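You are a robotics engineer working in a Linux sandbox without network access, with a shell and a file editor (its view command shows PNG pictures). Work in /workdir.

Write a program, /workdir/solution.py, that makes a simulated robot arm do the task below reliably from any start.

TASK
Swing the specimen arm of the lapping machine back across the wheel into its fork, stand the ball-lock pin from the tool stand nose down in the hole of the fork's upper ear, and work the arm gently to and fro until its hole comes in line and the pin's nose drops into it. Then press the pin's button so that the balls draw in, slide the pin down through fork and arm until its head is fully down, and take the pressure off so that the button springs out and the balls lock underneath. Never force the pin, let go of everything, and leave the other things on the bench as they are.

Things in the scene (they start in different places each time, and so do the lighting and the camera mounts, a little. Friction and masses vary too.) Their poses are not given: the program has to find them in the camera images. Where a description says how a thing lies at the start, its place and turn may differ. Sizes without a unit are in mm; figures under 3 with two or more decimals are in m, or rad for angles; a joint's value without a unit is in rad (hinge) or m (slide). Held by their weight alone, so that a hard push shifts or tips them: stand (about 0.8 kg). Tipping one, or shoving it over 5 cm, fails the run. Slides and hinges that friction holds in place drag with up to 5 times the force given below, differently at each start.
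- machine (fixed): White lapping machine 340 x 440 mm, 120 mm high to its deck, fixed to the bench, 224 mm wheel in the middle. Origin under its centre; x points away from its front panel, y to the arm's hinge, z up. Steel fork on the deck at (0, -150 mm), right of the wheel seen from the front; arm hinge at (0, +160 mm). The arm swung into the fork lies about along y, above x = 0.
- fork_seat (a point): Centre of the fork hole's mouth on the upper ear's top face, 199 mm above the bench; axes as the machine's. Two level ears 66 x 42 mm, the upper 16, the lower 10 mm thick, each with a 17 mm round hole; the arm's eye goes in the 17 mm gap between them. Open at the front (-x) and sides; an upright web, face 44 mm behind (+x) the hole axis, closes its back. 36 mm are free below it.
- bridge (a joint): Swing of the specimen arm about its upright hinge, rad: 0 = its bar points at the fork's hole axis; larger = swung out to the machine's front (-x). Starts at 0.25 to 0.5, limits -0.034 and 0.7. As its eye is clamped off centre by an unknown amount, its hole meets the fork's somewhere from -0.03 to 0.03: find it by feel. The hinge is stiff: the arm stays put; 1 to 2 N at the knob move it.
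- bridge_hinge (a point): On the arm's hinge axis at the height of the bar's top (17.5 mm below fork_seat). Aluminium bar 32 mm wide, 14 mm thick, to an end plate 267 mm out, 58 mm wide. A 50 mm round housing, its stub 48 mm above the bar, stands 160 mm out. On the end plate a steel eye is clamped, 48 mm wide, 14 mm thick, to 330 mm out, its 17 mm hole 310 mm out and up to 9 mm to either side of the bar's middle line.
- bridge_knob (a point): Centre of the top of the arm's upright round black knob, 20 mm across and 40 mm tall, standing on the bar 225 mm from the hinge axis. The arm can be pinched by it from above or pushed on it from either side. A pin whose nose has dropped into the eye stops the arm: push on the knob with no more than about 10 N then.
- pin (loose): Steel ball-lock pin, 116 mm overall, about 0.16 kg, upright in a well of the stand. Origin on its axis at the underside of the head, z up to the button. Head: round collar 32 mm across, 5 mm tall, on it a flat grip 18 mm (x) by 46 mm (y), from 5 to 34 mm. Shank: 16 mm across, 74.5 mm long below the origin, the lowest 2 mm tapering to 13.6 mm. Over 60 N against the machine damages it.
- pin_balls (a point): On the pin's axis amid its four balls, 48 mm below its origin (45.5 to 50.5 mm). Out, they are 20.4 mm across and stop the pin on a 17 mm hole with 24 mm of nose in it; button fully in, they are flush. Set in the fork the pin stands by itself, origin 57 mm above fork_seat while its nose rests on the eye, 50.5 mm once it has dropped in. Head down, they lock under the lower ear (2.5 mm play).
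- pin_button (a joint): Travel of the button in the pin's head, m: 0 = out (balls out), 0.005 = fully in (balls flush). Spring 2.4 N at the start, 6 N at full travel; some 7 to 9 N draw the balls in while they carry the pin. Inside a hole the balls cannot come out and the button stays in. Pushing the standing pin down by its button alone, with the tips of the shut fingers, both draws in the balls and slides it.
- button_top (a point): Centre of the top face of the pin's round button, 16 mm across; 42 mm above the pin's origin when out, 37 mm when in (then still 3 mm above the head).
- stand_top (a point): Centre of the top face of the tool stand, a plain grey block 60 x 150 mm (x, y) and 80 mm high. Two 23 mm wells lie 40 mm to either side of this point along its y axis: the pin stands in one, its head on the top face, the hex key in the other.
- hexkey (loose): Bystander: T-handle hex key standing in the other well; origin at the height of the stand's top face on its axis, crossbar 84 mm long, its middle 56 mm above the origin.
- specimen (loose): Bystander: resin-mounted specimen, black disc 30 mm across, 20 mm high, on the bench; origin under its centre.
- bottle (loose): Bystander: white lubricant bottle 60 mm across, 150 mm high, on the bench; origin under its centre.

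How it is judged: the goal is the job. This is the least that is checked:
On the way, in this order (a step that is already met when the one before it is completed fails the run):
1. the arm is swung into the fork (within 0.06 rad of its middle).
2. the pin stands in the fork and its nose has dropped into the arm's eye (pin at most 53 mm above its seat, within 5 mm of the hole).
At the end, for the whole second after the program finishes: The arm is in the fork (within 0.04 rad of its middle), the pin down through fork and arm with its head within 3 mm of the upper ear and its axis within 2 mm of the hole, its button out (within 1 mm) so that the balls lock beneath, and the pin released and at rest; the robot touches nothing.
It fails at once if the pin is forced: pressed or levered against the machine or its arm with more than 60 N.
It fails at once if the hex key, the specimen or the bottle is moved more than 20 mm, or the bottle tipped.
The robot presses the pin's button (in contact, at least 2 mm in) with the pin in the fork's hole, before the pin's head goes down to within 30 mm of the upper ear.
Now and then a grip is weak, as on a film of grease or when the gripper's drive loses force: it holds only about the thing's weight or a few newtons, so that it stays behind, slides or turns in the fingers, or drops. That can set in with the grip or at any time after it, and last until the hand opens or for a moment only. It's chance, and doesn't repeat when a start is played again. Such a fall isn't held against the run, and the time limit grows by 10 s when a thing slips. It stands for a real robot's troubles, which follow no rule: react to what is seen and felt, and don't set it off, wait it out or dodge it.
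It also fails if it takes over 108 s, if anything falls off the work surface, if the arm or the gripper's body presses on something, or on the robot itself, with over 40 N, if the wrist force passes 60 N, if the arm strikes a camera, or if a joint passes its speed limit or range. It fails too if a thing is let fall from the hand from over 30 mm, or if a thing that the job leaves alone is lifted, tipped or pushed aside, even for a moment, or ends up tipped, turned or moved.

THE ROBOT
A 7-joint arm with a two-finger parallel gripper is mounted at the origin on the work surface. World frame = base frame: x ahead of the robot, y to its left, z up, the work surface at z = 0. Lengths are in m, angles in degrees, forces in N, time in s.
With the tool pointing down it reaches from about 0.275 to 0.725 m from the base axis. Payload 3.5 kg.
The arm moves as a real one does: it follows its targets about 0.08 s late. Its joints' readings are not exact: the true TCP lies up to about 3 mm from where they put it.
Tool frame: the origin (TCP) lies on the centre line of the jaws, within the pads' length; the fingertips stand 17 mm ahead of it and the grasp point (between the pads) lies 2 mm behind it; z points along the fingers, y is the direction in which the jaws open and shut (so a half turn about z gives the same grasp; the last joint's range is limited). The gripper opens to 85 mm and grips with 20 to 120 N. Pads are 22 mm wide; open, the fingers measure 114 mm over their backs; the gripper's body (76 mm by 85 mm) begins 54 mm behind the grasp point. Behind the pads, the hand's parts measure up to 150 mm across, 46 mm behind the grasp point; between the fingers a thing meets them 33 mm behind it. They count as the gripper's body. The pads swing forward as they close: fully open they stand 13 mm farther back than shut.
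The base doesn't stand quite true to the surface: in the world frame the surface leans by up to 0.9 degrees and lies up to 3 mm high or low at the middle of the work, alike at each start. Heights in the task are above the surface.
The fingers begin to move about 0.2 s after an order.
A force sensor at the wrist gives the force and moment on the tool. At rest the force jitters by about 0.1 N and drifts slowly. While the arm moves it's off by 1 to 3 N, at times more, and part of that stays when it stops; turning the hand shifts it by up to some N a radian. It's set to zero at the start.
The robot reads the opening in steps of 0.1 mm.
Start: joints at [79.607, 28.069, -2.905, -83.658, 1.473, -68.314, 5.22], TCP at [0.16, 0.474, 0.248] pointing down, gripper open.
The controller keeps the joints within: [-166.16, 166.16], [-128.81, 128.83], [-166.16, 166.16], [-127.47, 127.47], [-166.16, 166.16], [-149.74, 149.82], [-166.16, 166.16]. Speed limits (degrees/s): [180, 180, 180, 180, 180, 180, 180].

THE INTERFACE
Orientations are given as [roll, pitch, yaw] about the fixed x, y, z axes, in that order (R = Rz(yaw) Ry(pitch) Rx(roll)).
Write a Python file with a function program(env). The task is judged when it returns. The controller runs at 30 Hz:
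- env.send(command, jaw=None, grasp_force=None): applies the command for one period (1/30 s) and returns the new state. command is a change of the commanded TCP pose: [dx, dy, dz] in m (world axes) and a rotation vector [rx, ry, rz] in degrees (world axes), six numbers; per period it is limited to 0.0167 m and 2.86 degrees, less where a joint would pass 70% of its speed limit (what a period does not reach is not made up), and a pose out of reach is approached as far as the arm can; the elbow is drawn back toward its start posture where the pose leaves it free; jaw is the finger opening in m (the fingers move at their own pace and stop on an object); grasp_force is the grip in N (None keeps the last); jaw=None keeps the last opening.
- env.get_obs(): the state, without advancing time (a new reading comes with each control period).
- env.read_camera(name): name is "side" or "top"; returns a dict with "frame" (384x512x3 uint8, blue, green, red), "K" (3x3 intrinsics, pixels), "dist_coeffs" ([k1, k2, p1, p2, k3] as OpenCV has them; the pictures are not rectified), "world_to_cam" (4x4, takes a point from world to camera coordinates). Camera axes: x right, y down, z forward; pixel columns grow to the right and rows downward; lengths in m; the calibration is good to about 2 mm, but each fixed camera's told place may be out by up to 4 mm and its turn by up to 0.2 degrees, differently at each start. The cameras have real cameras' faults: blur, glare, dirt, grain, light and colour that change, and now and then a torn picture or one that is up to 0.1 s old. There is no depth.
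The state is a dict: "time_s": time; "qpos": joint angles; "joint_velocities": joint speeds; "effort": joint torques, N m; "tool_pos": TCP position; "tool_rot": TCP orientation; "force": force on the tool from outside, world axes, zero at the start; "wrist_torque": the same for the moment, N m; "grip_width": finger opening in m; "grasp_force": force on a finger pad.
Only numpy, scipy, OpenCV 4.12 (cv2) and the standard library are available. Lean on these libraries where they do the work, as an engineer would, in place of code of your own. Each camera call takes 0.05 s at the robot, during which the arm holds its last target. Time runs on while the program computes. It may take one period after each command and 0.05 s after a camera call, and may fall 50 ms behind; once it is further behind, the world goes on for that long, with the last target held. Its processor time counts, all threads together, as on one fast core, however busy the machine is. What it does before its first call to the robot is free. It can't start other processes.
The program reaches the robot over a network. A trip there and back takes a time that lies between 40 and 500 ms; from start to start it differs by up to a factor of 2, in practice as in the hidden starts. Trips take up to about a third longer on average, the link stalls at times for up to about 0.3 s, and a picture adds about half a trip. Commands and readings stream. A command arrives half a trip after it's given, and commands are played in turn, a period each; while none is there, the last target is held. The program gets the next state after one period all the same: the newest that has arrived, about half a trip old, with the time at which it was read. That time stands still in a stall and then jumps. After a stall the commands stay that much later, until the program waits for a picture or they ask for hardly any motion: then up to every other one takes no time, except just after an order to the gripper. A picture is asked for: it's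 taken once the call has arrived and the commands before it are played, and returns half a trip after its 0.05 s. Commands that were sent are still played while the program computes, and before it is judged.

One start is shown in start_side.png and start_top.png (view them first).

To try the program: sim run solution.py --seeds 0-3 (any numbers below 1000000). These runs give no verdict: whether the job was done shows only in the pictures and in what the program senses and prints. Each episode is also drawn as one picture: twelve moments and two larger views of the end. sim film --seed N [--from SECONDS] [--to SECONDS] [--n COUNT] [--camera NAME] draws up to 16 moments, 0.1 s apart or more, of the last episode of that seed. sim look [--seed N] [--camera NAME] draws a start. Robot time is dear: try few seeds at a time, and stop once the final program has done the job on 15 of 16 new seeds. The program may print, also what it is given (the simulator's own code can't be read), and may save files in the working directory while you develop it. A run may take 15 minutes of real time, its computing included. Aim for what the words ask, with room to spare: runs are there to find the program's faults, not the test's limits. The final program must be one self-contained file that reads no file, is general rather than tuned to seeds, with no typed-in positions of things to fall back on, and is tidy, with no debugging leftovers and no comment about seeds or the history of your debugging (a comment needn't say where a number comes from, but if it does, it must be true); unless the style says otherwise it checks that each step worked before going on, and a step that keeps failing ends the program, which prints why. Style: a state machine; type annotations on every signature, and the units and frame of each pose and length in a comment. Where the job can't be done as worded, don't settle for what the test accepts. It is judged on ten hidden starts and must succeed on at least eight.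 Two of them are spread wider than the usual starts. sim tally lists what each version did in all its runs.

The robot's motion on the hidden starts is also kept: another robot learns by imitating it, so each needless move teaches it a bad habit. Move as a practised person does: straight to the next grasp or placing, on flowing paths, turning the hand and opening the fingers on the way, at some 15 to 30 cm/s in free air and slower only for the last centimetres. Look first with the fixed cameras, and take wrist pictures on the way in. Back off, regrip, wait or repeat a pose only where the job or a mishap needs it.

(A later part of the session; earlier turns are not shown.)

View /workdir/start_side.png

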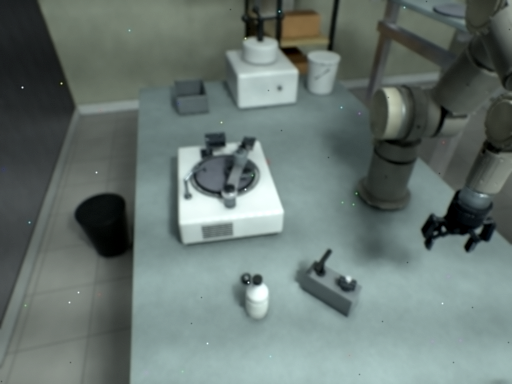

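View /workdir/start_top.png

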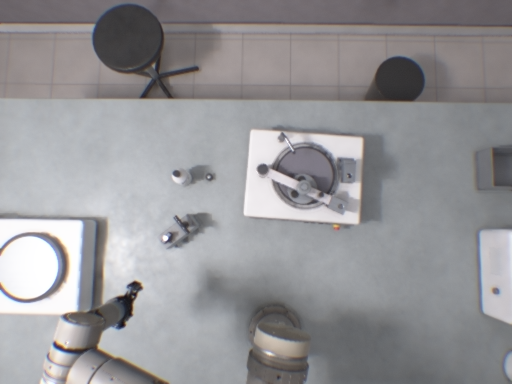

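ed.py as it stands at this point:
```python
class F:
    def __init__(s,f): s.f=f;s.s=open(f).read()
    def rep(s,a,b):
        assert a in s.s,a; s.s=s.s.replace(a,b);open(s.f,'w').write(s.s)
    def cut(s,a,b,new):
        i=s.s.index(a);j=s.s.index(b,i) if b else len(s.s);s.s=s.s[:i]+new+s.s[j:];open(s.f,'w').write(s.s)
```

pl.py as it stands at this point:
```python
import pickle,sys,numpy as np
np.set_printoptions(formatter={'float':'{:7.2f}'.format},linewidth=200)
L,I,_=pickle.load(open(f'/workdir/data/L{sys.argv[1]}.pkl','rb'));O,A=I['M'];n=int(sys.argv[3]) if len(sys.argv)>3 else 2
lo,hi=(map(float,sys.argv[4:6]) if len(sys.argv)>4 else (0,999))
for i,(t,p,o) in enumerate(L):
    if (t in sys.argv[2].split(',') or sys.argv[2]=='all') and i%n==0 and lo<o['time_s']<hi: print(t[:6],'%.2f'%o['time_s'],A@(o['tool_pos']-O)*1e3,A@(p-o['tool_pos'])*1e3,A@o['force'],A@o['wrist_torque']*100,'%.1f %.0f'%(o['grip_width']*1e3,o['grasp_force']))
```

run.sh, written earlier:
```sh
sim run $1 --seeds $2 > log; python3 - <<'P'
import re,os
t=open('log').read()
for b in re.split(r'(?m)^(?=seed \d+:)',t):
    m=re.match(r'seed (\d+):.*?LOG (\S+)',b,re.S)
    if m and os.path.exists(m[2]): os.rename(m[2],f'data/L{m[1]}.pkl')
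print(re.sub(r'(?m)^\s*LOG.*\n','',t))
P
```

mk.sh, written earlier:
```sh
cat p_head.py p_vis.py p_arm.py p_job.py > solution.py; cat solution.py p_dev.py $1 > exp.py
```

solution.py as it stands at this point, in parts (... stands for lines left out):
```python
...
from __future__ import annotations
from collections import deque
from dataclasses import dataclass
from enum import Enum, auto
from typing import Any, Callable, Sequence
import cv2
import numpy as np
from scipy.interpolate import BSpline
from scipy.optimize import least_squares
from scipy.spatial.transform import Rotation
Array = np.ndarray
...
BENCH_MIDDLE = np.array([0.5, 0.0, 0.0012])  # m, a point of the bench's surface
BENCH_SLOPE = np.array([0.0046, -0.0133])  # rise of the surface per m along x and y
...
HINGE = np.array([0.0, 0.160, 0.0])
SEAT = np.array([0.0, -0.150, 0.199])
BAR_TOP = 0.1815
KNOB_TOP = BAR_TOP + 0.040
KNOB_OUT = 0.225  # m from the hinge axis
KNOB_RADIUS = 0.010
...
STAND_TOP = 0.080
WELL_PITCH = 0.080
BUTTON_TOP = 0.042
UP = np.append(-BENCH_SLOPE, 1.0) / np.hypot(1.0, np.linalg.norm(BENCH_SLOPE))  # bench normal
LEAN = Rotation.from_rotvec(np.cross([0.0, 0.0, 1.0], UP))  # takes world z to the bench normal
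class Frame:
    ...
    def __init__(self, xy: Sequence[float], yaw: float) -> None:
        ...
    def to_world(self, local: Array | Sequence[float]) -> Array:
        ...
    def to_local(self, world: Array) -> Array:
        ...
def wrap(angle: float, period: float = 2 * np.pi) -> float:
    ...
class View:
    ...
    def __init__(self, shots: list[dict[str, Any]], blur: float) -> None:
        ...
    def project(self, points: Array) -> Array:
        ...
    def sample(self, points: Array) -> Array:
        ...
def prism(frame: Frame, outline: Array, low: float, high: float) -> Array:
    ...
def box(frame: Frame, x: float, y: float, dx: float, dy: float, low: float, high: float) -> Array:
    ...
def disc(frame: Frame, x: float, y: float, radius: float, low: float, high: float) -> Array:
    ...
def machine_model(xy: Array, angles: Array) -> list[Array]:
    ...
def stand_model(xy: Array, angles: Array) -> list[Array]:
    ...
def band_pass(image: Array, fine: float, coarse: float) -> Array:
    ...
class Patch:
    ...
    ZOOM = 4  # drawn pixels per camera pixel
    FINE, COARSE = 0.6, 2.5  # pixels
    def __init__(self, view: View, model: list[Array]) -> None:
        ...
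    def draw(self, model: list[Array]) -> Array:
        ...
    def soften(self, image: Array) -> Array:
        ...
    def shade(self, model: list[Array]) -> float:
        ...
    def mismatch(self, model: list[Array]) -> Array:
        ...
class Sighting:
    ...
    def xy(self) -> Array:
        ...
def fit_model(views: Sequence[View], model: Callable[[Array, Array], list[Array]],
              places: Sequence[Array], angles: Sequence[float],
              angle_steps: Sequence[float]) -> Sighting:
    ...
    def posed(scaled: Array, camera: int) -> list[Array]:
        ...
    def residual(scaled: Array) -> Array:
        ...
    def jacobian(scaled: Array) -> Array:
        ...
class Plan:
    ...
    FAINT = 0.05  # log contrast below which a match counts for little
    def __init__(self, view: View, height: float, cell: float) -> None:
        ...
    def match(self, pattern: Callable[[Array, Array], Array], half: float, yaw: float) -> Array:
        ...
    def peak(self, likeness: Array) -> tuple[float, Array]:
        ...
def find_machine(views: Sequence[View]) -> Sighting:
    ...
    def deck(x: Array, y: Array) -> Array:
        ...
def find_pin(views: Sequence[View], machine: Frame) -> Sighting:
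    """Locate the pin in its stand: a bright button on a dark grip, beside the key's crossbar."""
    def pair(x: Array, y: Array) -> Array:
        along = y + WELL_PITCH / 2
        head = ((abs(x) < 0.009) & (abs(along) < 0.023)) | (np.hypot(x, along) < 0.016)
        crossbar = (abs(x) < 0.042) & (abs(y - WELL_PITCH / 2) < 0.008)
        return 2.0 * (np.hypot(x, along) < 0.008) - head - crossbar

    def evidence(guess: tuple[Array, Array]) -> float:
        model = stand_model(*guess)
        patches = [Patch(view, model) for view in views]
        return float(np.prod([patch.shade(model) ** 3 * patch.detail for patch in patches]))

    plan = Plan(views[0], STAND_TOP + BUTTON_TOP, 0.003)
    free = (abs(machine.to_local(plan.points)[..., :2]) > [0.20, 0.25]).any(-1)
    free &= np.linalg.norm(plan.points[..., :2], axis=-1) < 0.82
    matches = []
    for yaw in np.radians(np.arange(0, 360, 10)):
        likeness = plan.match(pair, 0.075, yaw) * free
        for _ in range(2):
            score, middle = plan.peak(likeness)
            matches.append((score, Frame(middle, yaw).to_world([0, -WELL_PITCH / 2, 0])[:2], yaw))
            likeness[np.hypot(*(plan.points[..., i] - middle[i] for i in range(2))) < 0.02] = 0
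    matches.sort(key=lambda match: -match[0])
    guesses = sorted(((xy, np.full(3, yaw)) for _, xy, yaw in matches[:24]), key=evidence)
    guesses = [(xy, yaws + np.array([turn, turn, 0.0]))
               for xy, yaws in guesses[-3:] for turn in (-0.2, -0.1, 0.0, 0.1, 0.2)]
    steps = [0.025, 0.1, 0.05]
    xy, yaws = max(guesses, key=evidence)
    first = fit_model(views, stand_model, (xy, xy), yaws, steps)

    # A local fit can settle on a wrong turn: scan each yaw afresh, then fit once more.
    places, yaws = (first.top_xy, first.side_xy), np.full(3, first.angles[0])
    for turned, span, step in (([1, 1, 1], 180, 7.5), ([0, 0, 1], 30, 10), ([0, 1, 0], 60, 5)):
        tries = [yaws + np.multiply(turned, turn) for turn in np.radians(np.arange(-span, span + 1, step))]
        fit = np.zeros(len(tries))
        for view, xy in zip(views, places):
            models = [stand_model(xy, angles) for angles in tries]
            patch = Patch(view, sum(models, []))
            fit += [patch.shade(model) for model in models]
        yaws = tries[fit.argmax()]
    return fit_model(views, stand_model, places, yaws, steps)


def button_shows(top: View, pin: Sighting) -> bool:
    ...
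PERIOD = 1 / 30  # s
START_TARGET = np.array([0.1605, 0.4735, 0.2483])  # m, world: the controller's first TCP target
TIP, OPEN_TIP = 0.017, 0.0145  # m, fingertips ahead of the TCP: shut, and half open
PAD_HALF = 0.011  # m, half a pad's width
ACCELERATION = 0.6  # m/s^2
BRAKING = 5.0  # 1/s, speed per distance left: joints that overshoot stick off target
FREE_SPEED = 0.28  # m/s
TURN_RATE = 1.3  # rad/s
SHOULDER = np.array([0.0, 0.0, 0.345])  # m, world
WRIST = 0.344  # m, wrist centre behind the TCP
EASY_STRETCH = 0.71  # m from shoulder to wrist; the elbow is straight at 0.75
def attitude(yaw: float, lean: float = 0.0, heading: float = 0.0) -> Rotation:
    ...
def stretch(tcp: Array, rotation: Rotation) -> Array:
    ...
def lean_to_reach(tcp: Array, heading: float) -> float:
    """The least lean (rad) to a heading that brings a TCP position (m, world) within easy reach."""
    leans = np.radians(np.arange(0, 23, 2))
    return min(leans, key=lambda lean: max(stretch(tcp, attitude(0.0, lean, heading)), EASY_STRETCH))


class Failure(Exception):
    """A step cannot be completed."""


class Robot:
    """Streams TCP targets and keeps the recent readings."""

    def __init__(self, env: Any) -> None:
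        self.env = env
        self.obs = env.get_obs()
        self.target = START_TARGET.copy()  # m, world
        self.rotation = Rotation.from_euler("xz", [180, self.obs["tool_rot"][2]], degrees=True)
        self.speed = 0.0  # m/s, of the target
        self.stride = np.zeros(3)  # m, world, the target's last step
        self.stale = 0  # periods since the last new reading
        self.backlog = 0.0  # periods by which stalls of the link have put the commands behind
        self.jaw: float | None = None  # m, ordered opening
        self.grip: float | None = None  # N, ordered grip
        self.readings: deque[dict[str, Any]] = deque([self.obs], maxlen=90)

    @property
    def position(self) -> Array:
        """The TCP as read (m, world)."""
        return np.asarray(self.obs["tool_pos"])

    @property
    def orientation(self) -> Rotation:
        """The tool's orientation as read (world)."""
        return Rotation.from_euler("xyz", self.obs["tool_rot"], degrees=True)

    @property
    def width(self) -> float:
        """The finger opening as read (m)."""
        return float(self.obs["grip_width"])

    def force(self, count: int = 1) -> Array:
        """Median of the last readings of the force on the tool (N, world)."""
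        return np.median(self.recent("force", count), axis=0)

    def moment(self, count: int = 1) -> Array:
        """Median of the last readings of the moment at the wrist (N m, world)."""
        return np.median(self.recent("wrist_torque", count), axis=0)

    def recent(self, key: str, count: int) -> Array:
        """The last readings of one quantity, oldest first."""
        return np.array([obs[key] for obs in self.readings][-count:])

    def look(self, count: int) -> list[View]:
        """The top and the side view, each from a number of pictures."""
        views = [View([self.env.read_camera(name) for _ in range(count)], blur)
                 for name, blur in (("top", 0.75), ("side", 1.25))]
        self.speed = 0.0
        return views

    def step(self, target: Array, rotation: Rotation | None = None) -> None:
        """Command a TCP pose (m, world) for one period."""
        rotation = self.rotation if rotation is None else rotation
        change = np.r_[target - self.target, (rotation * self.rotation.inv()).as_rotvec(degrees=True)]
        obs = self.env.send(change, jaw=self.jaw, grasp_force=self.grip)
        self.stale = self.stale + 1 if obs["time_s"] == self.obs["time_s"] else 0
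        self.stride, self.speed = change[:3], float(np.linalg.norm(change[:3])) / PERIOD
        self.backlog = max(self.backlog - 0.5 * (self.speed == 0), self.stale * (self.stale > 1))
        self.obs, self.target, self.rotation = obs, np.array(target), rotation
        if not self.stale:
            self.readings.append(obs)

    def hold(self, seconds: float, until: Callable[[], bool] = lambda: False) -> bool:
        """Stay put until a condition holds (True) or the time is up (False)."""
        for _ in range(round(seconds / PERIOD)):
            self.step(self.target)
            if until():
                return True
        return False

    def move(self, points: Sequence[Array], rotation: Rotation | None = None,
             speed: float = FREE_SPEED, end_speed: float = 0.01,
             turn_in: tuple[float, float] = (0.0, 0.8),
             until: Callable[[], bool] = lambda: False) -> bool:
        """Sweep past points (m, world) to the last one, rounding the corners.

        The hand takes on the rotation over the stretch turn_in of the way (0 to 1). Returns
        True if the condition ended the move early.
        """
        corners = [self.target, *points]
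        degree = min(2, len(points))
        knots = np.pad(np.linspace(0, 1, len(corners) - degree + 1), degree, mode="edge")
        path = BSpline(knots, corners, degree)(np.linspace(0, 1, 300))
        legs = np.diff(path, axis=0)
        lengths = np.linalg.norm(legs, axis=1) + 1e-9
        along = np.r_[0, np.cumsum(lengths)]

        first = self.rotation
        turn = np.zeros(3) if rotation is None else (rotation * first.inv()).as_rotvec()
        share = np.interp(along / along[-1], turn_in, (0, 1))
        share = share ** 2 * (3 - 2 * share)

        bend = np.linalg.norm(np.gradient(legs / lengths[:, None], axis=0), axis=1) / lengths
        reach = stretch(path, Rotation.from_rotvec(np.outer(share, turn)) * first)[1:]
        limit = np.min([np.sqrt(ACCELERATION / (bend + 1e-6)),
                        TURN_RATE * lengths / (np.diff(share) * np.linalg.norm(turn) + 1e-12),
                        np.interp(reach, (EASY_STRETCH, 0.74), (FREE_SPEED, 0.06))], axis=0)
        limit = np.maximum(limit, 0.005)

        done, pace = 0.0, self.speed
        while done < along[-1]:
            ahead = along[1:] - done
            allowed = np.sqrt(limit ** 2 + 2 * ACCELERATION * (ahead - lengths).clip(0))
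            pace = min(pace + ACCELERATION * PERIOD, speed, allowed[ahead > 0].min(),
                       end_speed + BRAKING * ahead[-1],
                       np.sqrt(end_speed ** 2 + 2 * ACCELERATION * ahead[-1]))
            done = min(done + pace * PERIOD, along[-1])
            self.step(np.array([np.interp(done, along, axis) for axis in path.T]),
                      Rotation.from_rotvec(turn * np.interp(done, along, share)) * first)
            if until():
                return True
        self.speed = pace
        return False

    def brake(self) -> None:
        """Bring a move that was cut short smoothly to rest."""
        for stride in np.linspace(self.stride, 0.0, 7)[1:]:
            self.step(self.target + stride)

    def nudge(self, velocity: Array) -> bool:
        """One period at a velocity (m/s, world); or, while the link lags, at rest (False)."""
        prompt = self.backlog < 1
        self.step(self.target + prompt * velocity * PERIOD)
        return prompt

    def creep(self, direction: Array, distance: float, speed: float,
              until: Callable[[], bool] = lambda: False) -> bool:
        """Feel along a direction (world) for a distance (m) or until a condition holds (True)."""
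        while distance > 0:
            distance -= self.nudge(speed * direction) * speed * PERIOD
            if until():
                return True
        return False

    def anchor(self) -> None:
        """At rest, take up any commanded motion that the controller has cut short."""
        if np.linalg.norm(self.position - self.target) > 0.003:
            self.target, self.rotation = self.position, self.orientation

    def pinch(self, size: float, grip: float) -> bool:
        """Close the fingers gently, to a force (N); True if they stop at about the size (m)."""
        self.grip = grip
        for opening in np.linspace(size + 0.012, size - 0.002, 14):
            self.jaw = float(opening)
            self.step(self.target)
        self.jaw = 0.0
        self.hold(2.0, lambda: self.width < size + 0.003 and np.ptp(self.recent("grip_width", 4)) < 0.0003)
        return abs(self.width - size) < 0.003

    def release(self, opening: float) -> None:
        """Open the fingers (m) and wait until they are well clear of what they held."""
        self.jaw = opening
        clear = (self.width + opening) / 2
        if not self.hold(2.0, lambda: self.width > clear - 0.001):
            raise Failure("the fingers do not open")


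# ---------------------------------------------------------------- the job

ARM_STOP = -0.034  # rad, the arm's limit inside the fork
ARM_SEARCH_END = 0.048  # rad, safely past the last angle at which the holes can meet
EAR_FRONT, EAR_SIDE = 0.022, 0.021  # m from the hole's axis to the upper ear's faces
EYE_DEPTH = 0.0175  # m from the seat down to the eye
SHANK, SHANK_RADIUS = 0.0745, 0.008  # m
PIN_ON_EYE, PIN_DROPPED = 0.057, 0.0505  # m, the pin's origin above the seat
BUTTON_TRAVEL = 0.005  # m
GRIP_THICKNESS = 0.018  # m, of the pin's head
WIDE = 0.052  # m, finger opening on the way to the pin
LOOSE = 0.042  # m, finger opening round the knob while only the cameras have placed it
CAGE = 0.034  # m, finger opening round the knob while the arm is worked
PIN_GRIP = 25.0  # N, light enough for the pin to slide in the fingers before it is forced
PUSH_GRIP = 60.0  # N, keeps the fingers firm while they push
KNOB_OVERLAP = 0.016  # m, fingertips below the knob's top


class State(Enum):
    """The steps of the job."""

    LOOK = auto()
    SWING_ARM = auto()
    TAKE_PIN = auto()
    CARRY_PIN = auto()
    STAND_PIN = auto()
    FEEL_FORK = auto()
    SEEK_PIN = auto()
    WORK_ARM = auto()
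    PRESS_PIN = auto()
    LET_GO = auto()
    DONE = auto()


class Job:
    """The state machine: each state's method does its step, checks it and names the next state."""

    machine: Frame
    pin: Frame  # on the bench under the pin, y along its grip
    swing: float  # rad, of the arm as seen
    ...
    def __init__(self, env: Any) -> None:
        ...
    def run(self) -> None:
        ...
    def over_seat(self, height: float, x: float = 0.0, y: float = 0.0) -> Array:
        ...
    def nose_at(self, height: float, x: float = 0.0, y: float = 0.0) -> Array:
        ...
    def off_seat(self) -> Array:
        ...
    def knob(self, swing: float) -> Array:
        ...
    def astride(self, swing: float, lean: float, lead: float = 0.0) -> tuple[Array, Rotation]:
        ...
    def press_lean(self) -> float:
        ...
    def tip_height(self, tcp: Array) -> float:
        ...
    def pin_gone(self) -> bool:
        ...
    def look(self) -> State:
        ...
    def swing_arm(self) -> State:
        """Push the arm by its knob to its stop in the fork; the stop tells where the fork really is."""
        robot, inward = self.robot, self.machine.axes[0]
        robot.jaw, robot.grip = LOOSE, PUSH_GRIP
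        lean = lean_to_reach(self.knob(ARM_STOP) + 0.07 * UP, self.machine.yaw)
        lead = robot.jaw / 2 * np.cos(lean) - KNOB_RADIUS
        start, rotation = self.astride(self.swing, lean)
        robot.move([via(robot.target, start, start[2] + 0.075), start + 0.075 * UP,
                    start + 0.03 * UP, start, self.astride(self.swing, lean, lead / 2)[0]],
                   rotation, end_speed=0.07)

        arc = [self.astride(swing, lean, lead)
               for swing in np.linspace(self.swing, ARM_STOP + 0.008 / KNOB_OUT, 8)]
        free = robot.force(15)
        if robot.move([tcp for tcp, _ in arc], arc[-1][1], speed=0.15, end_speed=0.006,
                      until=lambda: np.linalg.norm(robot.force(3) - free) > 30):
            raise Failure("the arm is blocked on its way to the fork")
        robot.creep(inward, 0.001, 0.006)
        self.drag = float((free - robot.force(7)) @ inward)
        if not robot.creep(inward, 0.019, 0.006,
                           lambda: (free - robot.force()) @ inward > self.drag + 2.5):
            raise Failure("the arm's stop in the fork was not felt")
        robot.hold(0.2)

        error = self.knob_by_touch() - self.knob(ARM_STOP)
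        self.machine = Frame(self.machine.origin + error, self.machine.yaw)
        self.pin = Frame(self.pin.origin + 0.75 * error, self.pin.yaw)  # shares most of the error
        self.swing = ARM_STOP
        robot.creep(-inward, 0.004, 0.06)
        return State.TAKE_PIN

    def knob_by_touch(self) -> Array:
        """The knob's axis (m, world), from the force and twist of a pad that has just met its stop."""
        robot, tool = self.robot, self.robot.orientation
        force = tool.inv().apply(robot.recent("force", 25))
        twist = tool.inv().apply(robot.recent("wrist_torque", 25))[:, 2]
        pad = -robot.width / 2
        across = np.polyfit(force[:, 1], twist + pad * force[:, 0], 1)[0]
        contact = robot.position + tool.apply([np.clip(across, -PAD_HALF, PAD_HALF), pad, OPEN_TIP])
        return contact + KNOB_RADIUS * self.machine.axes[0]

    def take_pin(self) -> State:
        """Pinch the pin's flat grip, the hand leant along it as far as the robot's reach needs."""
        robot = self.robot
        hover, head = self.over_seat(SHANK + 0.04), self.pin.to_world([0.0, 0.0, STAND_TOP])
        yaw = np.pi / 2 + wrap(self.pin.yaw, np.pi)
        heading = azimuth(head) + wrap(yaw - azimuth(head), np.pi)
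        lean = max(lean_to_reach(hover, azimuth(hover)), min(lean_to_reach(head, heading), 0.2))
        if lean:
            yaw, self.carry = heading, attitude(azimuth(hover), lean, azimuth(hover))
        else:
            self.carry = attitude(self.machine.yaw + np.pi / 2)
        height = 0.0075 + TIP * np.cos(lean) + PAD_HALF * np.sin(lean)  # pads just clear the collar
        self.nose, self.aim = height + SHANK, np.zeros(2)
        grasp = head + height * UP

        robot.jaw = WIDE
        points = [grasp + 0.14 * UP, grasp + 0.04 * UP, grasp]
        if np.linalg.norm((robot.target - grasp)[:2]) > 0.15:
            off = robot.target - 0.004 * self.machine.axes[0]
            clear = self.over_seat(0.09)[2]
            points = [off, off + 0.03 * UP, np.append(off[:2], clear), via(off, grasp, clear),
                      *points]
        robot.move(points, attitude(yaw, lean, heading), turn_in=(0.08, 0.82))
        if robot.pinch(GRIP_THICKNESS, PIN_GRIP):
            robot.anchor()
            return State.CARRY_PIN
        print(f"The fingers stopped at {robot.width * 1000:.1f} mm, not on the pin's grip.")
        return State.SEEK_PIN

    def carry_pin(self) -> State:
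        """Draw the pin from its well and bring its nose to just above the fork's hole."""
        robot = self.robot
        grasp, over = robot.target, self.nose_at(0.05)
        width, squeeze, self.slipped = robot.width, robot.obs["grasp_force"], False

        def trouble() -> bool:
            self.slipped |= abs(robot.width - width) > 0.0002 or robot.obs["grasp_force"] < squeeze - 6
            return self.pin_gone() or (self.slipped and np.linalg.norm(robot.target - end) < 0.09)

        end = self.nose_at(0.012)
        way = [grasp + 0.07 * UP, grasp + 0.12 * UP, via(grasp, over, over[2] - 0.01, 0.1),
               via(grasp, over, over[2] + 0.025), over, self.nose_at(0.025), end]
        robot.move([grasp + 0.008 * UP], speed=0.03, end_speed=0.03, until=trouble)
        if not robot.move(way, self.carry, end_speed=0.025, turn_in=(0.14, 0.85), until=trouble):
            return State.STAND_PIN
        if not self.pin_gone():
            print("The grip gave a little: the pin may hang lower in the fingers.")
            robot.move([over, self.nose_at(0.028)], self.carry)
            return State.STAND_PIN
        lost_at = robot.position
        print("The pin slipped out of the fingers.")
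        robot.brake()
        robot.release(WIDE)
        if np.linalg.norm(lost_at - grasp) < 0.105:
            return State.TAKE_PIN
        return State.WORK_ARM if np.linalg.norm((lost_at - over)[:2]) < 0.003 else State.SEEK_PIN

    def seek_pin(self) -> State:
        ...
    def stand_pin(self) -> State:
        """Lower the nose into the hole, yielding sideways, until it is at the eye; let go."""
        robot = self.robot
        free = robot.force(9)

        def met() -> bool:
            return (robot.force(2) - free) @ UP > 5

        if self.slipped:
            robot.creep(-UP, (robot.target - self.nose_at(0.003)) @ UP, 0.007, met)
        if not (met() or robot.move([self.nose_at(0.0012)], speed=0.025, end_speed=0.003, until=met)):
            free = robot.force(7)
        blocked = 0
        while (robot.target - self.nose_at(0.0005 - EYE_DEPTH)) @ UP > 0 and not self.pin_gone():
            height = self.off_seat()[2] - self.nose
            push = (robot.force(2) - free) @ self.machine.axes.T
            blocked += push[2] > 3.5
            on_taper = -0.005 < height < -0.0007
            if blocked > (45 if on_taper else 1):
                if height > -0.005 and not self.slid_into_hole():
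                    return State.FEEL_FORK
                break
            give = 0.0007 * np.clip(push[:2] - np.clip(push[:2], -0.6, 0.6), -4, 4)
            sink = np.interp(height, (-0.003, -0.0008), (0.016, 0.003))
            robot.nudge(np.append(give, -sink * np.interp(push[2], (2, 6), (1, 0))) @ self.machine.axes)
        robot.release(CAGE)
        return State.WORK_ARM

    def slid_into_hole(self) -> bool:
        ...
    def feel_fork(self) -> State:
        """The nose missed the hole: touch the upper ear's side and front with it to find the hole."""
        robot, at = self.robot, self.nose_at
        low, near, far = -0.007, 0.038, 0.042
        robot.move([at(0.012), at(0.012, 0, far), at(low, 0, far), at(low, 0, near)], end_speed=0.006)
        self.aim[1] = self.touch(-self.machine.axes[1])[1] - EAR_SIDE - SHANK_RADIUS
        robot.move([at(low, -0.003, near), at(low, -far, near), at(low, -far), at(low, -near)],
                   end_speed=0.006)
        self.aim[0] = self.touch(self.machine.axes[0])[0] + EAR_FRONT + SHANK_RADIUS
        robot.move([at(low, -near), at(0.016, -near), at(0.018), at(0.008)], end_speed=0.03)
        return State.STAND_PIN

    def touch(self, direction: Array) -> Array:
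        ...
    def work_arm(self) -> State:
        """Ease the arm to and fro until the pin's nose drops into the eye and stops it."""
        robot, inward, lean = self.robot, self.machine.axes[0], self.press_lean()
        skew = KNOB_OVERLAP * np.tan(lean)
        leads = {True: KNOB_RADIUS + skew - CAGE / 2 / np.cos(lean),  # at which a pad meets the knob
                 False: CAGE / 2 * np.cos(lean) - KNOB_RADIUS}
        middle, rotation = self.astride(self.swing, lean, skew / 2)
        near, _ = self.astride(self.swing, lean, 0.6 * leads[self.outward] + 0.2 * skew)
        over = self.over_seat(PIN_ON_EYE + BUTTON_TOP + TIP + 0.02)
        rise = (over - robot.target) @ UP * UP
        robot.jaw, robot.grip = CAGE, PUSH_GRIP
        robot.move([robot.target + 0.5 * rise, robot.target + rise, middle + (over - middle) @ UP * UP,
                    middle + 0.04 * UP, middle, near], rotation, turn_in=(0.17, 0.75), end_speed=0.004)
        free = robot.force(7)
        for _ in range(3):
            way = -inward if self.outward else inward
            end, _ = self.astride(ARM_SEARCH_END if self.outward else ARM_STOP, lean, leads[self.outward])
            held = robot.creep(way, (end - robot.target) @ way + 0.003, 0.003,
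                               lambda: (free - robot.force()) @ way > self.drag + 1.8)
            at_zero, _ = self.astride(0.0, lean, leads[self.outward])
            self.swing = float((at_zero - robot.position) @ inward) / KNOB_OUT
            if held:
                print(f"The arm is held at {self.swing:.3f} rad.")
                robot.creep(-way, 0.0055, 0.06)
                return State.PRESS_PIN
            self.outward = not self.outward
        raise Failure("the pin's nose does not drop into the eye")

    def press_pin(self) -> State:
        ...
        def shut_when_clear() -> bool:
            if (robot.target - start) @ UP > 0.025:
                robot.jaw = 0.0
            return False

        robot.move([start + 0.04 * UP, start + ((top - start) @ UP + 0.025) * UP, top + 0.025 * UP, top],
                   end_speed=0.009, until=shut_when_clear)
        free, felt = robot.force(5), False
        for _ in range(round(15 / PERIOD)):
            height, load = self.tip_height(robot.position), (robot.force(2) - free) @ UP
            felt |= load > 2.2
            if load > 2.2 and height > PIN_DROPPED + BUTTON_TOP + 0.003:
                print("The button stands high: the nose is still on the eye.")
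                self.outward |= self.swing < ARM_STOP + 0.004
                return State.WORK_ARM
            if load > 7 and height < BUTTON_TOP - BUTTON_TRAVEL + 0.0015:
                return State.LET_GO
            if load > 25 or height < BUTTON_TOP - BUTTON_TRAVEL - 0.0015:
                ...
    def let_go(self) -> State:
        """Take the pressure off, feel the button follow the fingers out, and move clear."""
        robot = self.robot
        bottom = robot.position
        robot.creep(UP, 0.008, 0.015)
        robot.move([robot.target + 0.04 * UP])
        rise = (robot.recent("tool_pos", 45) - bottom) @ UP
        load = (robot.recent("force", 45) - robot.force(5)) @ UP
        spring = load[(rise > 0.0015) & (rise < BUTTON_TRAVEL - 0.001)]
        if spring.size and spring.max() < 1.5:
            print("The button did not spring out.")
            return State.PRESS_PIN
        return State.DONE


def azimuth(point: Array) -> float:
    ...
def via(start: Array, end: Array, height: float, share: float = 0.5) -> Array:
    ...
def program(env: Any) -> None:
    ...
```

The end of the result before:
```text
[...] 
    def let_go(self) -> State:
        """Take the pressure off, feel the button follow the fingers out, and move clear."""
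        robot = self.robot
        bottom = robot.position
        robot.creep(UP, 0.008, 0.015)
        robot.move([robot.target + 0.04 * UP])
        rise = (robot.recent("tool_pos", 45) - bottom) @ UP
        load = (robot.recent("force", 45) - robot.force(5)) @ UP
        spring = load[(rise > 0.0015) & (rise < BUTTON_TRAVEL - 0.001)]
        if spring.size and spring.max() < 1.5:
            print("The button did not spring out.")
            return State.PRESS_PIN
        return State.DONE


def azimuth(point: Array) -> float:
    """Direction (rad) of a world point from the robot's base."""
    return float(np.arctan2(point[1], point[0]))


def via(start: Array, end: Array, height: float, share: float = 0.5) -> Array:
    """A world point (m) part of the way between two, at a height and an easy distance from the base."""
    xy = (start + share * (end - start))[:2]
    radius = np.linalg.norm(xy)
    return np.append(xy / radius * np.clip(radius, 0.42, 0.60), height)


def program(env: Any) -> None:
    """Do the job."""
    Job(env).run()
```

```bash
cd /workdir; python3 - <<'E'
from ed import F
f=F('p_job.py')
f.rep("N, light enough for the pin to slide in the fingers before it is forced","N, a light hold: closing pads also press the pin down on its stand")
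f.rep("WIDE = 0.052","WIDE = 0.048")
f.rep("swing: float  # rad, of the arm as seen","swing: float  # rad, of the arm as last seen or felt")
f.rep('''            if load > 2.2 and height > PIN_DROPPED + BUTTON_TOP + 0.003:
                print("The button stands high: the nose is still on the eye.")
''','''            if load > 2.2 and PIN_DROPPED + 0.003 < height - BUTTON_TOP < PIN_ON_EYE + 0.002:
                print("The button stands high: the nose is still on the eye.")
                self.drag += 1.2  # what held the arm was its hinge
''')
f.rep('''+ 0.0015:
                return State.LET_GO''','''+ 0.0015:
                print(f"The head is down: the button bottoms {height * 1000:.1f} mm above the seat.")
                return State.LET_GO''')
f.rep('''            end, _ = self.astride(ARM_SEARCH_END if self.outward else ARM_STOP, lean, leads[self.outward])
''','''            end, _ = self.astride(last, lean, leads[self.outward])
''')
f.rep("            way = -inward if self.outward else inward\n","            way, last = (-inward, ARM_SEARCH_END) if self.outward else (inward, ARM_STOP)\n")
f.rep("        grasp, over = robot.target, self.nose_at(0.05)\n","        grasp, over, end = robot.target, self.nose_at(0.05), self.nose_at(0.012)  # TCP, m, world\n")
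f.rep("        end = self.nose_at(0.012)\n","")
f.rep("low, near, far = -0.007, 0.038, 0.042","low, near, far = -0.007, 0.038, 0.042  # m, nose from the seat, machine frame")
f.rep("        grasp = head + height * UP\n","        grasp = head + height * UP  # TCP, m, world\n")
f.rep("- self.knob(ARM_STOP)\n","- self.knob(ARM_STOP)  # m, world, of the cameras\n")
f.rep("            height = self.off_seat()[2] - self.nose\n","            height = self.off_seat()[2] - self.nose  # m, nose above the seat\n")
f.rep("@ self.machine.axes.T\n","@ self.machine.axes.T  # N, machine frame\n")
f.rep("pad = -robot.width / 2\n","pad = -robot.width / 2  # m along the tool's y axis\n")
f.rep("lead = robot.jaw / 2 * np.cos(lean) - KNOB_RADIUS\n","lead = LOOSE / 2 * np.cos(lean) - KNOB_RADIUS  # m, at which the rear pad meets the knob\n")
f.rep("# at which a pad meets the knob","# m, at which a pad meets the knob")
f.rep("        bottom = robot.position\n","        bottom = robot.position  # TCP, m, world\n")
F('p_arm.py').rep('''self.hold(2.0, lambda: self.width < size + 0.003 and np.ptp''','''self.hold(2.0, lambda: self.width < size + 0.003
                  and np.ptp''')
F('p_vis.py').rep("        tries = [yaws + np.multiply(turned, turn) for turn in np.radians(np.arange(-span, span + 1, step))]","        tries = yaws + np.outer(np.radians(np.arange(-span, span + 1, step)), turned)")
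E
bash mk.sh; wc -l solution.py; grep -n "print(" solution.py | wc -l; grep -n "^def \|^class " solution.py; bash run.sh solution.py 1000-1007
```

```text
942 solution.py
12
45:class Frame:
63:def wrap(angle: float, period: float = 2 * np.pi) -> float:
70:class View:
97:def prism(frame: Frame, outline: Array, low: float, high: float) -> Array:
102:def box(frame: Frame, x: float, y: float, dx: float, dy: float, low: float, high: float) -> Array:
108:def disc(frame: Frame, x: float, y: float, radius: float, low: float, high: float) -> Array:
114:def machine_model(xy: Array, angles: Array) -> list[Array]:
136:def stand_model(xy: Array, angles: Array) -> list[Array]:
151:def band_pass(image: Array, fine: float, coarse: float) -> Array:
157:class Patch:
219:class Sighting:
234:def fit_model(views: Sequence[View], model: Callable[[Array, Array], list[Array]],
262:class Plan:
288:def find_machine(views: Sequence[View]) -> Sighting:
303:def find_pin(views: Sequence[View], machine: Frame) -> Sighting:
347:def button_shows(top: View, pin: Sighting) -> bool:
370:def attitude(yaw: float, lean: float = 0.0, heading: float = 0.0) -> Rotation:
376:def stretch(tcp: Array, rotation: Rotation) -> Array:
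381:def lean_to_reach(tcp: Array, heading: float) -> float:
387:class Failure(Exception):
391:class Robot:
567:class State(Enum):
583:class Job:
928:def azimuth(point: Array) -> float:
933:def via(start: Array, end: Array, height: float, share: float = 0.5) -> Array:
940:def program(env: Any) -> None:
seed 1000: ran (38.56 s, 1.95 s) | {'wrist_N': 14.45, 'joint_speed': 0.29} | 0.0 LOOK | 0.0 SWING_ARM | 9.9 TAKE_PIN | 14.9 CARRY_PIN | 19.1 STAND_PIN | 22.9 WORK_ARM | The arm is held at -0.013 rad. | 28.4 PRESS_PIN | The head is down: the button bottoms 36.8 mm above the seat. | 35.8 LET_GO | Done
seed 1001: ran (39.37 s, 1.88 s) | {'wrist_N': 18.71, 'joint_speed': 0.32} | 0.0 LOOK | 0.0 SWING_ARM | 10.2 TAKE_PIN | 14.9 CARRY_PIN | 18.9 STAND_PIN | 23.2 WORK_ARM | The arm is held at -0.012 rad. | 28.6 PRESS_PIN | The head is down: the button bottoms 36.8 mm above the seat. | 36.5 LET_GO | Done
seed 1002: ran (46.86 s, 1.93 s) | {'wrist_N': 17.31, 'joint_speed': 0.29} | 0.0 LOOK | 0.0 SWING_ARM | 9.9 TAKE_PIN | 14.8 CARRY_PIN | 19.1 STAND_PIN | 23.2 WORK_ARM | The arm is held at -0.020 rad. | 28.1 PRESS_PIN | The button stands high: the nose is still on the eye. | 30.4 WORK_ARM | The arm is held at 0.009 rad. | 36.4 PRESS_PIN | The head is down: the button bottoms 37.1 mm above the seat. | 44.1 LET_GO | Done
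seed 1003: ran (40.27 s, 1.9 s) | {'wrist_N': 14.21, 'joint_speed': 0.32} | 0.0 LOOK | 0.0 SWING_ARM | 10.0 TAKE_PIN | 14.3 CARRY_PIN | 18.1 STAND_PIN | 22.1 WORK_ARM | The arm is held at 0.018 rad. | 30.5 PRESS_PIN | The head is down: the button bottoms 36.8 mm above the seat. | 37.5 LET_GO | Done
seed 1004: ran (41.7 s, 1.42 s) | {'wrist_N': 14.64, 'joint_speed': 0.39} | 0.0 LOOK | 0.0 SWING_ARM | 9.4 TAKE_PIN | 14.5 CARRY_PIN | 19.1 STAND_PIN | 22.7 WORK_ARM | The arm is held at 0.027 rad. | 31.9 PRESS_PIN | The head is down: the button bottoms 36.8 mm above the seat. | 39.0 LET_GO | Done
seed 1005: ran (47.22 s, 1.94 s) | {'wrist_N': 14.05, 'joint_speed': 0.31} | 0.0 LOOK | 0.0 SWING_ARM | 10.7 TAKE_PIN | 14.8 CARRY_PIN | 18.3 STAND_PIN | 22.5 WORK_ARM | The arm is held at -0.022 rad. | 26.9 PRESS_PIN | The button stands high: the nose is still on the eye. | 29.0 WORK_ARM | The arm is held at 0.033 rad. | 37.1 PRESS_PIN | The head is down: the button bottoms 36.8 mm above the seat. | 44.3 LET_GO | Done
seed 1006: ran (38.27 s, 1.9 s) | {'wrist_N': 14.43, 'joint_speed': 0.32} | 0.0 LOOK | 0.0 SWING_ARM | 9.8 TAKE_PIN | 14.4 CARRY_PIN | 18.1 STAND_PIN | 21.8 WORK_ARM | The arm is held at -0.004 rad. | 28.3 PRESS_PIN | The head is down: the button bottoms 36.8 mm above the seat. | 35.3 LET_GO | Done
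seed 1007: ran (48.11 s, 1.72 s) | {'wrist_N': 13.3, 'joint_speed': 0.38} | 0.0 LOOK | 0.0 SWING_ARM | 9.8 TAKE_PIN | 14.2 CARRY_PIN | 17.9 STAND_PIN | 19.9 FEEL_FORK | 26.0 STAND_PIN | 29.2 WORK_ARM | The arm is held at 0.031 rad. | 38.4 PRESS_PIN | The head is down: the button bottoms 36.9 mm above the seat. | 45.3 LET_GO | Done
```

```bash
cd /workdir; bash run.sh exp.py 1002,1005 >/dev/null; python3 pl.py 1002 all 2 26.3 28.6 | cut -c1-95; echo; python3 pl.py 1005 all 2 25.5 27.4| cut -c1-95; cat > dr.py <<'E'
import pickle,glob,numpy as np
for n in sorted(glob.glob('data/L*')):
    L,I,_=pickle.load(open(n,'rb'));X=I['M'][1][0];tag=np.array([l[0] for l in L])
    if 'work_arm' not in tag:continue
    F=np.array([l[2]['force'] for l in L])@X;P=np.array([l[2]['tool_pos'] for l in L])@X;G=np.array([l[2]['grasp_force'] for l in L])
    sw=np.where(tag=='swing_arm')[0];c=sw[G[sw]>0];w=np.where(tag=='work_arm')[0];e=w[-1];w=w[(G[w]>0)&(G[w]<8)];w=w[w>w[0]]
    print(n[6:-4],'swing free %.1f slide %.1f pad %.2f | sweep free %.1f'%(np.median(F[c[0]-26:c[0]-11]),np.median(F[c[15:-15]]),np.median(G[c[15:-15]]),np.median(F[w[0]-10:w[0]-2])),'slide %.1f..%.1f pad %.2f..%.2f'%(np.median(F[w]),F[w[:-12]].max(),np.median(G[w]),G[w[:-12]].max()),'end %.1f pad %.2f dx6 %.2f dF6 %.1f'%(F[e],G[e],(P[e-6]-P[e])*1e3,F[e]-F[e-6]))
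E
python3 dr.py
```

```text
work_a 26.36 [   1.26  -64.98  219.96] [  -0.61   -0.04    0.06] [   0.83    0.86    0.28] [  -
work_a 26.43 [   1.04  -64.98  219.98] [  -0.39   -0.04    0.04] [   0.42    0.77    0.15] [   
work_a 26.51 [   0.82  -64.97  219.99] [  -0.37   -0.04    0.03] [   0.81    1.03    0.08] [   
work_a 26.57 [   0.64  -64.98  220.01] [  -0.39   -0.04    0.01] [   0.47    1.02    0.01] [   
work_a 26.62 [   0.58  -64.98  220.03] [  -0.53   -0.03   -0.01] [   0.55    1.02    0.12] [   
work_a 26.71 [   0.48  -64.97  220.05] [  -0.63   -0.05   -0.03] [   0.33    0.79    0.08] [   
work_a 26.77 [   0.42  -64.96  220.08] [  -0.77   -0.05   -0.06] [   0.61    0.60    0.14] [  -
work_a 26.84 [   0.50  -64.98  220.09] [  -1.05   -0.03   -0.07] [   0.61    0.64    0.44] [   
work_a 26.91 [   0.35  -65.00  219.98] [  -1.10   -0.01    0.04] [   1.07    0.23    1.00] [  -
work_a 26.97 [   0.32  -64.99  219.97] [  -1.27   -0.02    0.04] [   2.06    0.05   -0.04] [  -
work_a 27.04 [   0.27  -64.99  219.99] [  -1.42   -0.02    0.03] [   3.20   -0.15   -0.94] [ -1
work_a 27.10 [   0.23  -64.98  220.01] [  -1.58   -0.04    0.00] [   4.22   -0.58   -2.19] [ -1
work_a 27.18 [   0.10  -64.98  220.02] [  -1.65   -0.03   -0.00] [   5.52   -0.83   -2.53] [ -2
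work_a 27.24 [  -0.27  -65.01  220.02] [  -1.47    0.00   -0.01] [   4.89   -0.83   -3.08] [ -2
work_a 27.31 [  -0.60  -65.03  220.03] [  -1.35    0.02   -0.01] [   5.25   -0.83   -3.08] [ -2
work_a 27.38 [  -0.90  -65.05  220.04] [  -1.25    0.03   -0.02] [   4.75   -0.74   -2.92] [ -2
work_a 27.41 [  -0.93  -65.05  220.04] [  -1.42    0.04   -0.02] [   4.98   -0.82   -3.12] [ -2
work_a 27.52 [  -1.25  -65.07  220.03] [  -1.30    0.06   -0.01] [   4.89   -0.79   -3.26] [ -2
work_a 27.57 [  -1.43  -65.08  220.04] [  -1.32    0.07   -0.02] [   5.26   -0.90   -2.68] [ -2
work_a 27.63 [  -1.60  -65.09  220.04] [  -1.35    0.08   -0.02] [   4.98   -1.02   -2.87] [ -3
work_a 27.70 [  -1.81  -65.10  220.04] [  -1.34    0.09   -0.02] [   5.18   -1.11   -2.98] [ -3
work_a 27.77 [  -2.03  -65.12  220.04] [  -1.32    0.11   -0.02] [   5.28   -1.06   -3.27] [ -3
work_a 27.85 [  -2.26  -65.13  220.04] [  -1.29    0.12   -0.02] [   5.34   -1.07   -3.22] [ -3
work_a 27.92 [  -2.46  -65.14  220.04] [  -1.29    0.13   -0.02] [   5.37   -1.22   -2.92] [ -3
work_a 27.95 [  -2.57  -65.15  220.04] [  -1.38    0.14   -0.02] [   5.42   -1.09   -3.03] [ -3
work_a 28.01 [  -2.76  -65.16  220.04] [  -1.38    0.15   -0.02] [   5.53   -1.18   -3.43] [ -3
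work_a 28.09 [  -3.01  -65.18  220.04] [  -1.34    0.16   -0.02] [   5.35   -1.02   -3.35] [ -3
work_a 28.18 [  -3.26  -65.19  220.05] [  -1.29    0.18   -0.03] [   4.93   -0.91   -3.54] [ -3
work_a 28.22 [  -3.40  -65.20  220.04] [  -1.35    0.19   -0.02] [   4.96   -1.03   -3.21] [ -3
work_a 28.28 [  -3.60  -65.20  220.04] [  -1.35    0.19   -0.02] [   4.80   -1.23   -3.03] [ -3
work_a 28.38 [  -3.88  -65.22  220.05] [  -1.27    0.21   -0.03] [   4.84   -1.32   -3.25] [ -3
work_a 28.43 [  -4.03  -65.23  220.05] [  -1.31    0.21   -0.03] [   5.01   -1.72   -3.39] [ -3
work_a 28.48 [  -4.19  -65.23  220.04] [  -1.36    0.22   -0.03] [   4.97   -1.65   -3.18] [ -3
work_a 28.57 [  -4.49  -65.25  220.05] [  -1.26    0.24   -0.03] [   4.81   -1.61   -3.19] [ -3

work_a 25.58 [   1.37  -64.98  219.82] [  -1.32   -0.03    0.20] [  -0.21   -0.17    0.44] [   
work_a 25.63 [   1.24  -64.98  219.89] [  -1.39   -0.04    0.13] [  -0.30    0.09    0.37] [   
work_a 25.71 [   1.00  -64.97  219.93] [  -1.35   -0.05    0.09] [  -0.10    0.08    0.33] [  -
work_a 25.77 [   0.80  -64.97  219.94] [  -1.35   -0.04    0.07] [   0.10    0.07   -0.01] [  -
work_a 25.84 [   0.61  -64.97  219.96] [  -1.36   -0.05    0.05] [  -0.04    0.29   -0.20] [  -
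work_a 25.92 [   0.43  -64.97  219.98] [  -1.37   -0.04    0.03] [   0.37    0.11   -0.20] [  -
work_a 25.97 [   0.40  -64.97  219.99] [  -1.55   -0.05    0.03] [   0.79   -0.30   -0.59] [  -
work_a 25.99 [   0.39  -64.96  220.00] [  -1.74   -0.05    0.02] [   1.04   -0.18   -0.80] [  -
work_a 26.12 [   0.32  -64.96  220.01] [  -1.87   -0.06    0.00] [   3.05   -0.64   -2.16] [ -1
work_a 26.16 [   0.30  -64.95  220.02] [  -2.05   -0.06   -0.01] [   3.79   -0.76   -2.48] [ -1
work_a 26.25 [  -0.10  -64.98  220.03] [  -1.85   -0.03   -0.01] [   3.49   -0.90   -2.52] [ -1
work_a 26.30 [  -0.32  -64.99  220.03] [  -1.83   -0.02   -0.01] [   3.97   -1.04   -2.83] [ -2
work_a 26.30 [  -0.32  -64.99  220.03] [  -2.03   -0.02   -0.01] [   3.97   -1.04   -2.83] [ -2
work_a 26.30 [  -0.32  -64.99  220.03] [  -2.03   -0.02   -0.01] [   3.97   -1.04   -2.83] [ -2
work_a 26.47 [  -1.01  -65.03  220.03] [  -1.34    0.02   -0.02] [   4.08   -1.09   -2.97] [ -2
work_a 26.55 [  -1.35  -65.06  220.04] [  -1.00    0.04   -0.02] [   4.30   -1.40   -2.64] [ -2
work_a 26.60 [  -1.54  -65.07  220.04] [  -0.81    0.06   -0.03] [   4.17   -1.41   -2.83] [ -3
work_a 26.71 [  -1.91  -65.10  220.05] [  -0.44    0.08   -0.03] [   4.12   -1.50   -2.71] [ -3
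work_a 26.77 [  -2.10  -65.10  220.04] [  -0.25    0.09   -0.03] [   4.08   -1.51   -2.78] [ -3
work_a 26.85 [  -2.37  -65.12  220.04] [  -0.18    0.10   -0.03] [   4.28   -1.74   -2.85] [ -4
work_a 26.91 [  -2.43  -65.12  220.05] [  -0.32    0.11   -0.03] [   4.37   -2.01   -3.16] [ -4
work_a 26.95 [  -2.50  -65.12  220.06] [  -0.45    0.10   -0.04] [   4.28   -1.92   -3.30] [ -4
work_a 27.04 [  -2.60  -65.12  220.07] [  -0.55    0.11   -0.05] [   4.30   -2.10   -3.60] [ -4
work_a 27.11 [  -2.70  -65.13  220.07] [  -0.65    0.11   -0.06] [   4.40   -2.22   -3.90] [ -5
work_a 27.18 [  -2.70  -65.12  220.08] [  -0.85    0.10   -0.07] [   4.06   -1.86   -3.34] [ -4
work_a 27.20 [  -2.71  -65.11  220.07] [  -1.04    0.10   -0.06] [   4.07   -2.05   -3.34] [ -4
work_a 27.29 [  -2.83  -65.12  220.03] [  -1.12    0.11   -0.01] [   4.47   -2.14   -1.03] [ -4
work_a 27.38 [  -3.19  -65.14  220.05] [  -0.96    0.12   -0.03] [   4.38   -2.56   -2.27] [ -5
0 swing free 0.2 slide -5.1 pad 2.29 | sweep free -0.3 slide 4.7..5.4 pad 2.52..2.85 end 7.7 pad 3.94 dx6 0.23 dF6 2.3
1 swing free 0.6 slide -3.4 pad 1.88 | sweep free 0.6 slide 4.5..5.3 pad 1.72..1.81 end 7.5 pad 2.92 dx6 0.27 dF6 2.6
10 swing free 0.2 slide -3.0 pad 1.37 | sweep free 0.3 slide 2.7..3.1 pad 1.24..1.30 end 6.2 pad 2.66 dx6 0.39 dF6 3.3
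1002 swing free -0.2 slide -4.6 pad 2.21 | sweep free 0.5 slide 4.9..5.6 pad 2.36..2.44 end 6.9 pad 3.23 dx6 0.17 dF6 1.7
1005 swing free 0.1 slide -3.9 pad 1.80 | sweep free -0.1 slide 4.0..4.6 pad 2.01..2.07 end 5.9 pad 3.01 dx6 0.28 dF6 1.6
11 swing free -0.1 slide -4.5 pad 2.23 | sweep free -0.0 slide 5.0..5.8 pad 2.26..2.67 end 7.7 pad 3.60 dx6 0.23 dF6 2.6
12 swing free 0.2 slide -3.0 pad 1.25 | sweep free -0.6 slide 2.3..2.8 pad 1.30..1.49 end 6.0 pad 3.11 dx6 0.15 dF6 2.5
13 swing free 0.7 slide -1.6 pad 0.95 | sweep free 0.5 slide 2.7..3.6 pad 1.10..1.52 end 5.8 pad 2.11 dx6 0.49 dF6 2.8
14 swing free -0.1 slide -2.3 pad 1.15 | sweep free 0.4 slide 2.9..3.2 pad 1.11..1.32 end 4.4 pad 2.01 dx6 0.67 dF6 1.5
15 swing free 0.6 slide -3.9 pad 1.74 | sweep free -0.5 slide 3.7..4.2 pad 1.77..1.90 end 6.5 pad 3.14 dx6 0.13 dF6 1.9
16 swing free 0.1 slide -3.1 pad 1.61 | sweep free 0.1 slide 3.7..3.9 pad 1.46..1.47 end 4.9 pad 1.96 dx6 0.62 dF6 0.5
17 swing free 0.1 slide -4.7 pad 2.23 | sweep free 0.5 slide 4.8..5.1 pad 2.26..2.36 end 7.7 pad 3.59 dx6 0.11 dF6 2.1
18 swing free 0.3 slide -4.5 pad 2.30 | sweep free 0.5 slide 5.3..5.8 pad 2.07..2.65 end 7.9 pad 3.96 dx6 0.16 dF6 1.5
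19 swing free 1.0 slide -1.6 pad 0.77 | sweep free 0.1 slide 2.1..2.7 pad 0.93..4.71 end 6.3 pad 2.80 dx6 0.33 dF6 3.3
2 swing free 1.2 slide -1.3 pad 0.72 | sweep free 0.0 slide 1.8..2.9 pad 0.84..1.13 end 8.0 pad 3.99 dx6 0.23 dF6 2.9
20 swing free -0.5 slide -4.5 pad 2.04 | sweep free -0.2 slide 3.4..4.3 pad 1.98..2.13 end 7.9 pad 3.90 dx6 0.15 dF6 2.0
23 swing free 0.1 slide -4.0 pad 1.91 | sweep free -0.2 slide 3.9..4.6 pad 1.93..2.72 end 6.6 pad 3.24 dx6 0.63 dF6 3.1
24 swing free 0.5 slide -2.3 pad 1.01 | sweep free -0.0 slide 2.3..2.8 pad 1.15..1.23 end 4.0 pad 1.99 dx6 0.32 dF6 1.5
25 swing free -0.6 slide -4.2 pad 1.98 | sweep free -0.3 slide 3.6..4.5 pad 1.99..2.15 end 6.4 pad 3.31 dx6 0.15 dF6 1.9
26 swing free 0.3 slide -4.6 pad 2.29 | sweep free 0.1 slide 5.1..5.8 pad 2.25..2.63 end 7.9 pad 3.96 dx6 0.14 dF6 1.7
27 swing free -0.3 slide -2.0 pad 0.95 | sweep free 0.1 slide 2.5..3.1 pad 1.11..1.30 end 4.3 pad 2.06 dx6 0.31 dF6 1.7
28 swing free 0.1 slide -4.7 pad 2.27 | sweep free 0.0 slide 4.7..5.5 pad 2.06..2.44 end 7.5 pad 3.62 dx6 0.17 dF6 1.7
29 swing free 0.0 slide -1.8 pad 0.73 | sweep free -0.1 slide 2.0..2.1 pad 1.00..1.00 end 6.0 pad 2.88 dx6 0.20 dF6 2.3
3 swing free 0.0 slide -3.6 pad 1.66 | sweep free 0.1 slide 3.7..4.1 pad 1.73..1.88 end 6.1 pad 2.93 dx6 0.36 dF6 2.4
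30 swing free -0.1 slide -4.5 pad 1.99 | sweep free -0.2 slide 4.0..4.6 pad 2.11..2.23 end 5.0 pad 2.24 dx6 0.61 dF6 0.6
31 swing free 0.2 slide -4.7 pad 2.26 | sweep free -0.4 slide 4.2..4.6 pad 2.21..2.33 end 7.8 pad 3.85 dx6 0.14 dF6 2.4
32 swing free 0.4 slide -4.8 pad 2.28 | sweep free 0.3 slide 5.0..5.6 pad 2.23..2.75 end 8.7 pad 3.86 dx6 0.15 dF6 2.2
33 swing free -0.1 slide -3.4 pad 1.61 | sweep free -0.0 slide 3.5..4.2 pad 1.67..1.83 end 5.9 pad 2.90 dx6 0.15 dF6 2.0
34 swing free 0.2 slide -3.8 pad 1.88 | sweep free 0.4 slide 4.7..5.2 pad 2.07..2.22 end 6.6 pad 3.11 dx6 0.11 dF6 1.3
35 swing free -0.1 slide -2.3 pad 1.06 | sweep free 0.1 slide 2.7..3.1 pad 1.19..1.31 end 5.3 pad 2.30 dx6 0.23 dF6 1.6
4 swing free 0.3 slide -2.9 pad 1.71 | sweep free 0.8 slide 4.2..4.8 pad 1.81..1.95 end 8.1 pad 3.70 dx6 0.20 dF6 3.1
5 swing free 1.0 slide -3.9 pad 1.99 | sweep free 0.2 slide 4.5..5.1 pad 2.03..2.30 end 7.1 pad 3.25 dx6 0.09 dF6 0.8
6 swing free -0.4 slide -5.2 pad 2.30 | sweep free -0.3 slide 4.5..5.3 pad 2.40..2.48 end 7.6 pad 3.96 dx6 0.12 dF6 2.1
7 swing free 0.4 slide -2.8 pad 1.35 | sweep free -0.1 slide 3.3..3.8 pad 1.55..1.63 end 6.1 pad 3.00 dx6 0.20 dF6 2.5
8 swing free 0.1 slide -4.1 pad 2.30 | sweep free 0.5 slide 5.3..6.0 pad 2.04..2.51 end 8.8 pad 4.20 dx6 0.17 dF6 2.0
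9 swing free 0.6 slide -4.4 pad 2.21 | sweep free 0.2 slide 5.0..5.7 pad 2.50..2.56 end 8.6 pad 3.97 dx6 0.19 dF6 3.4
```

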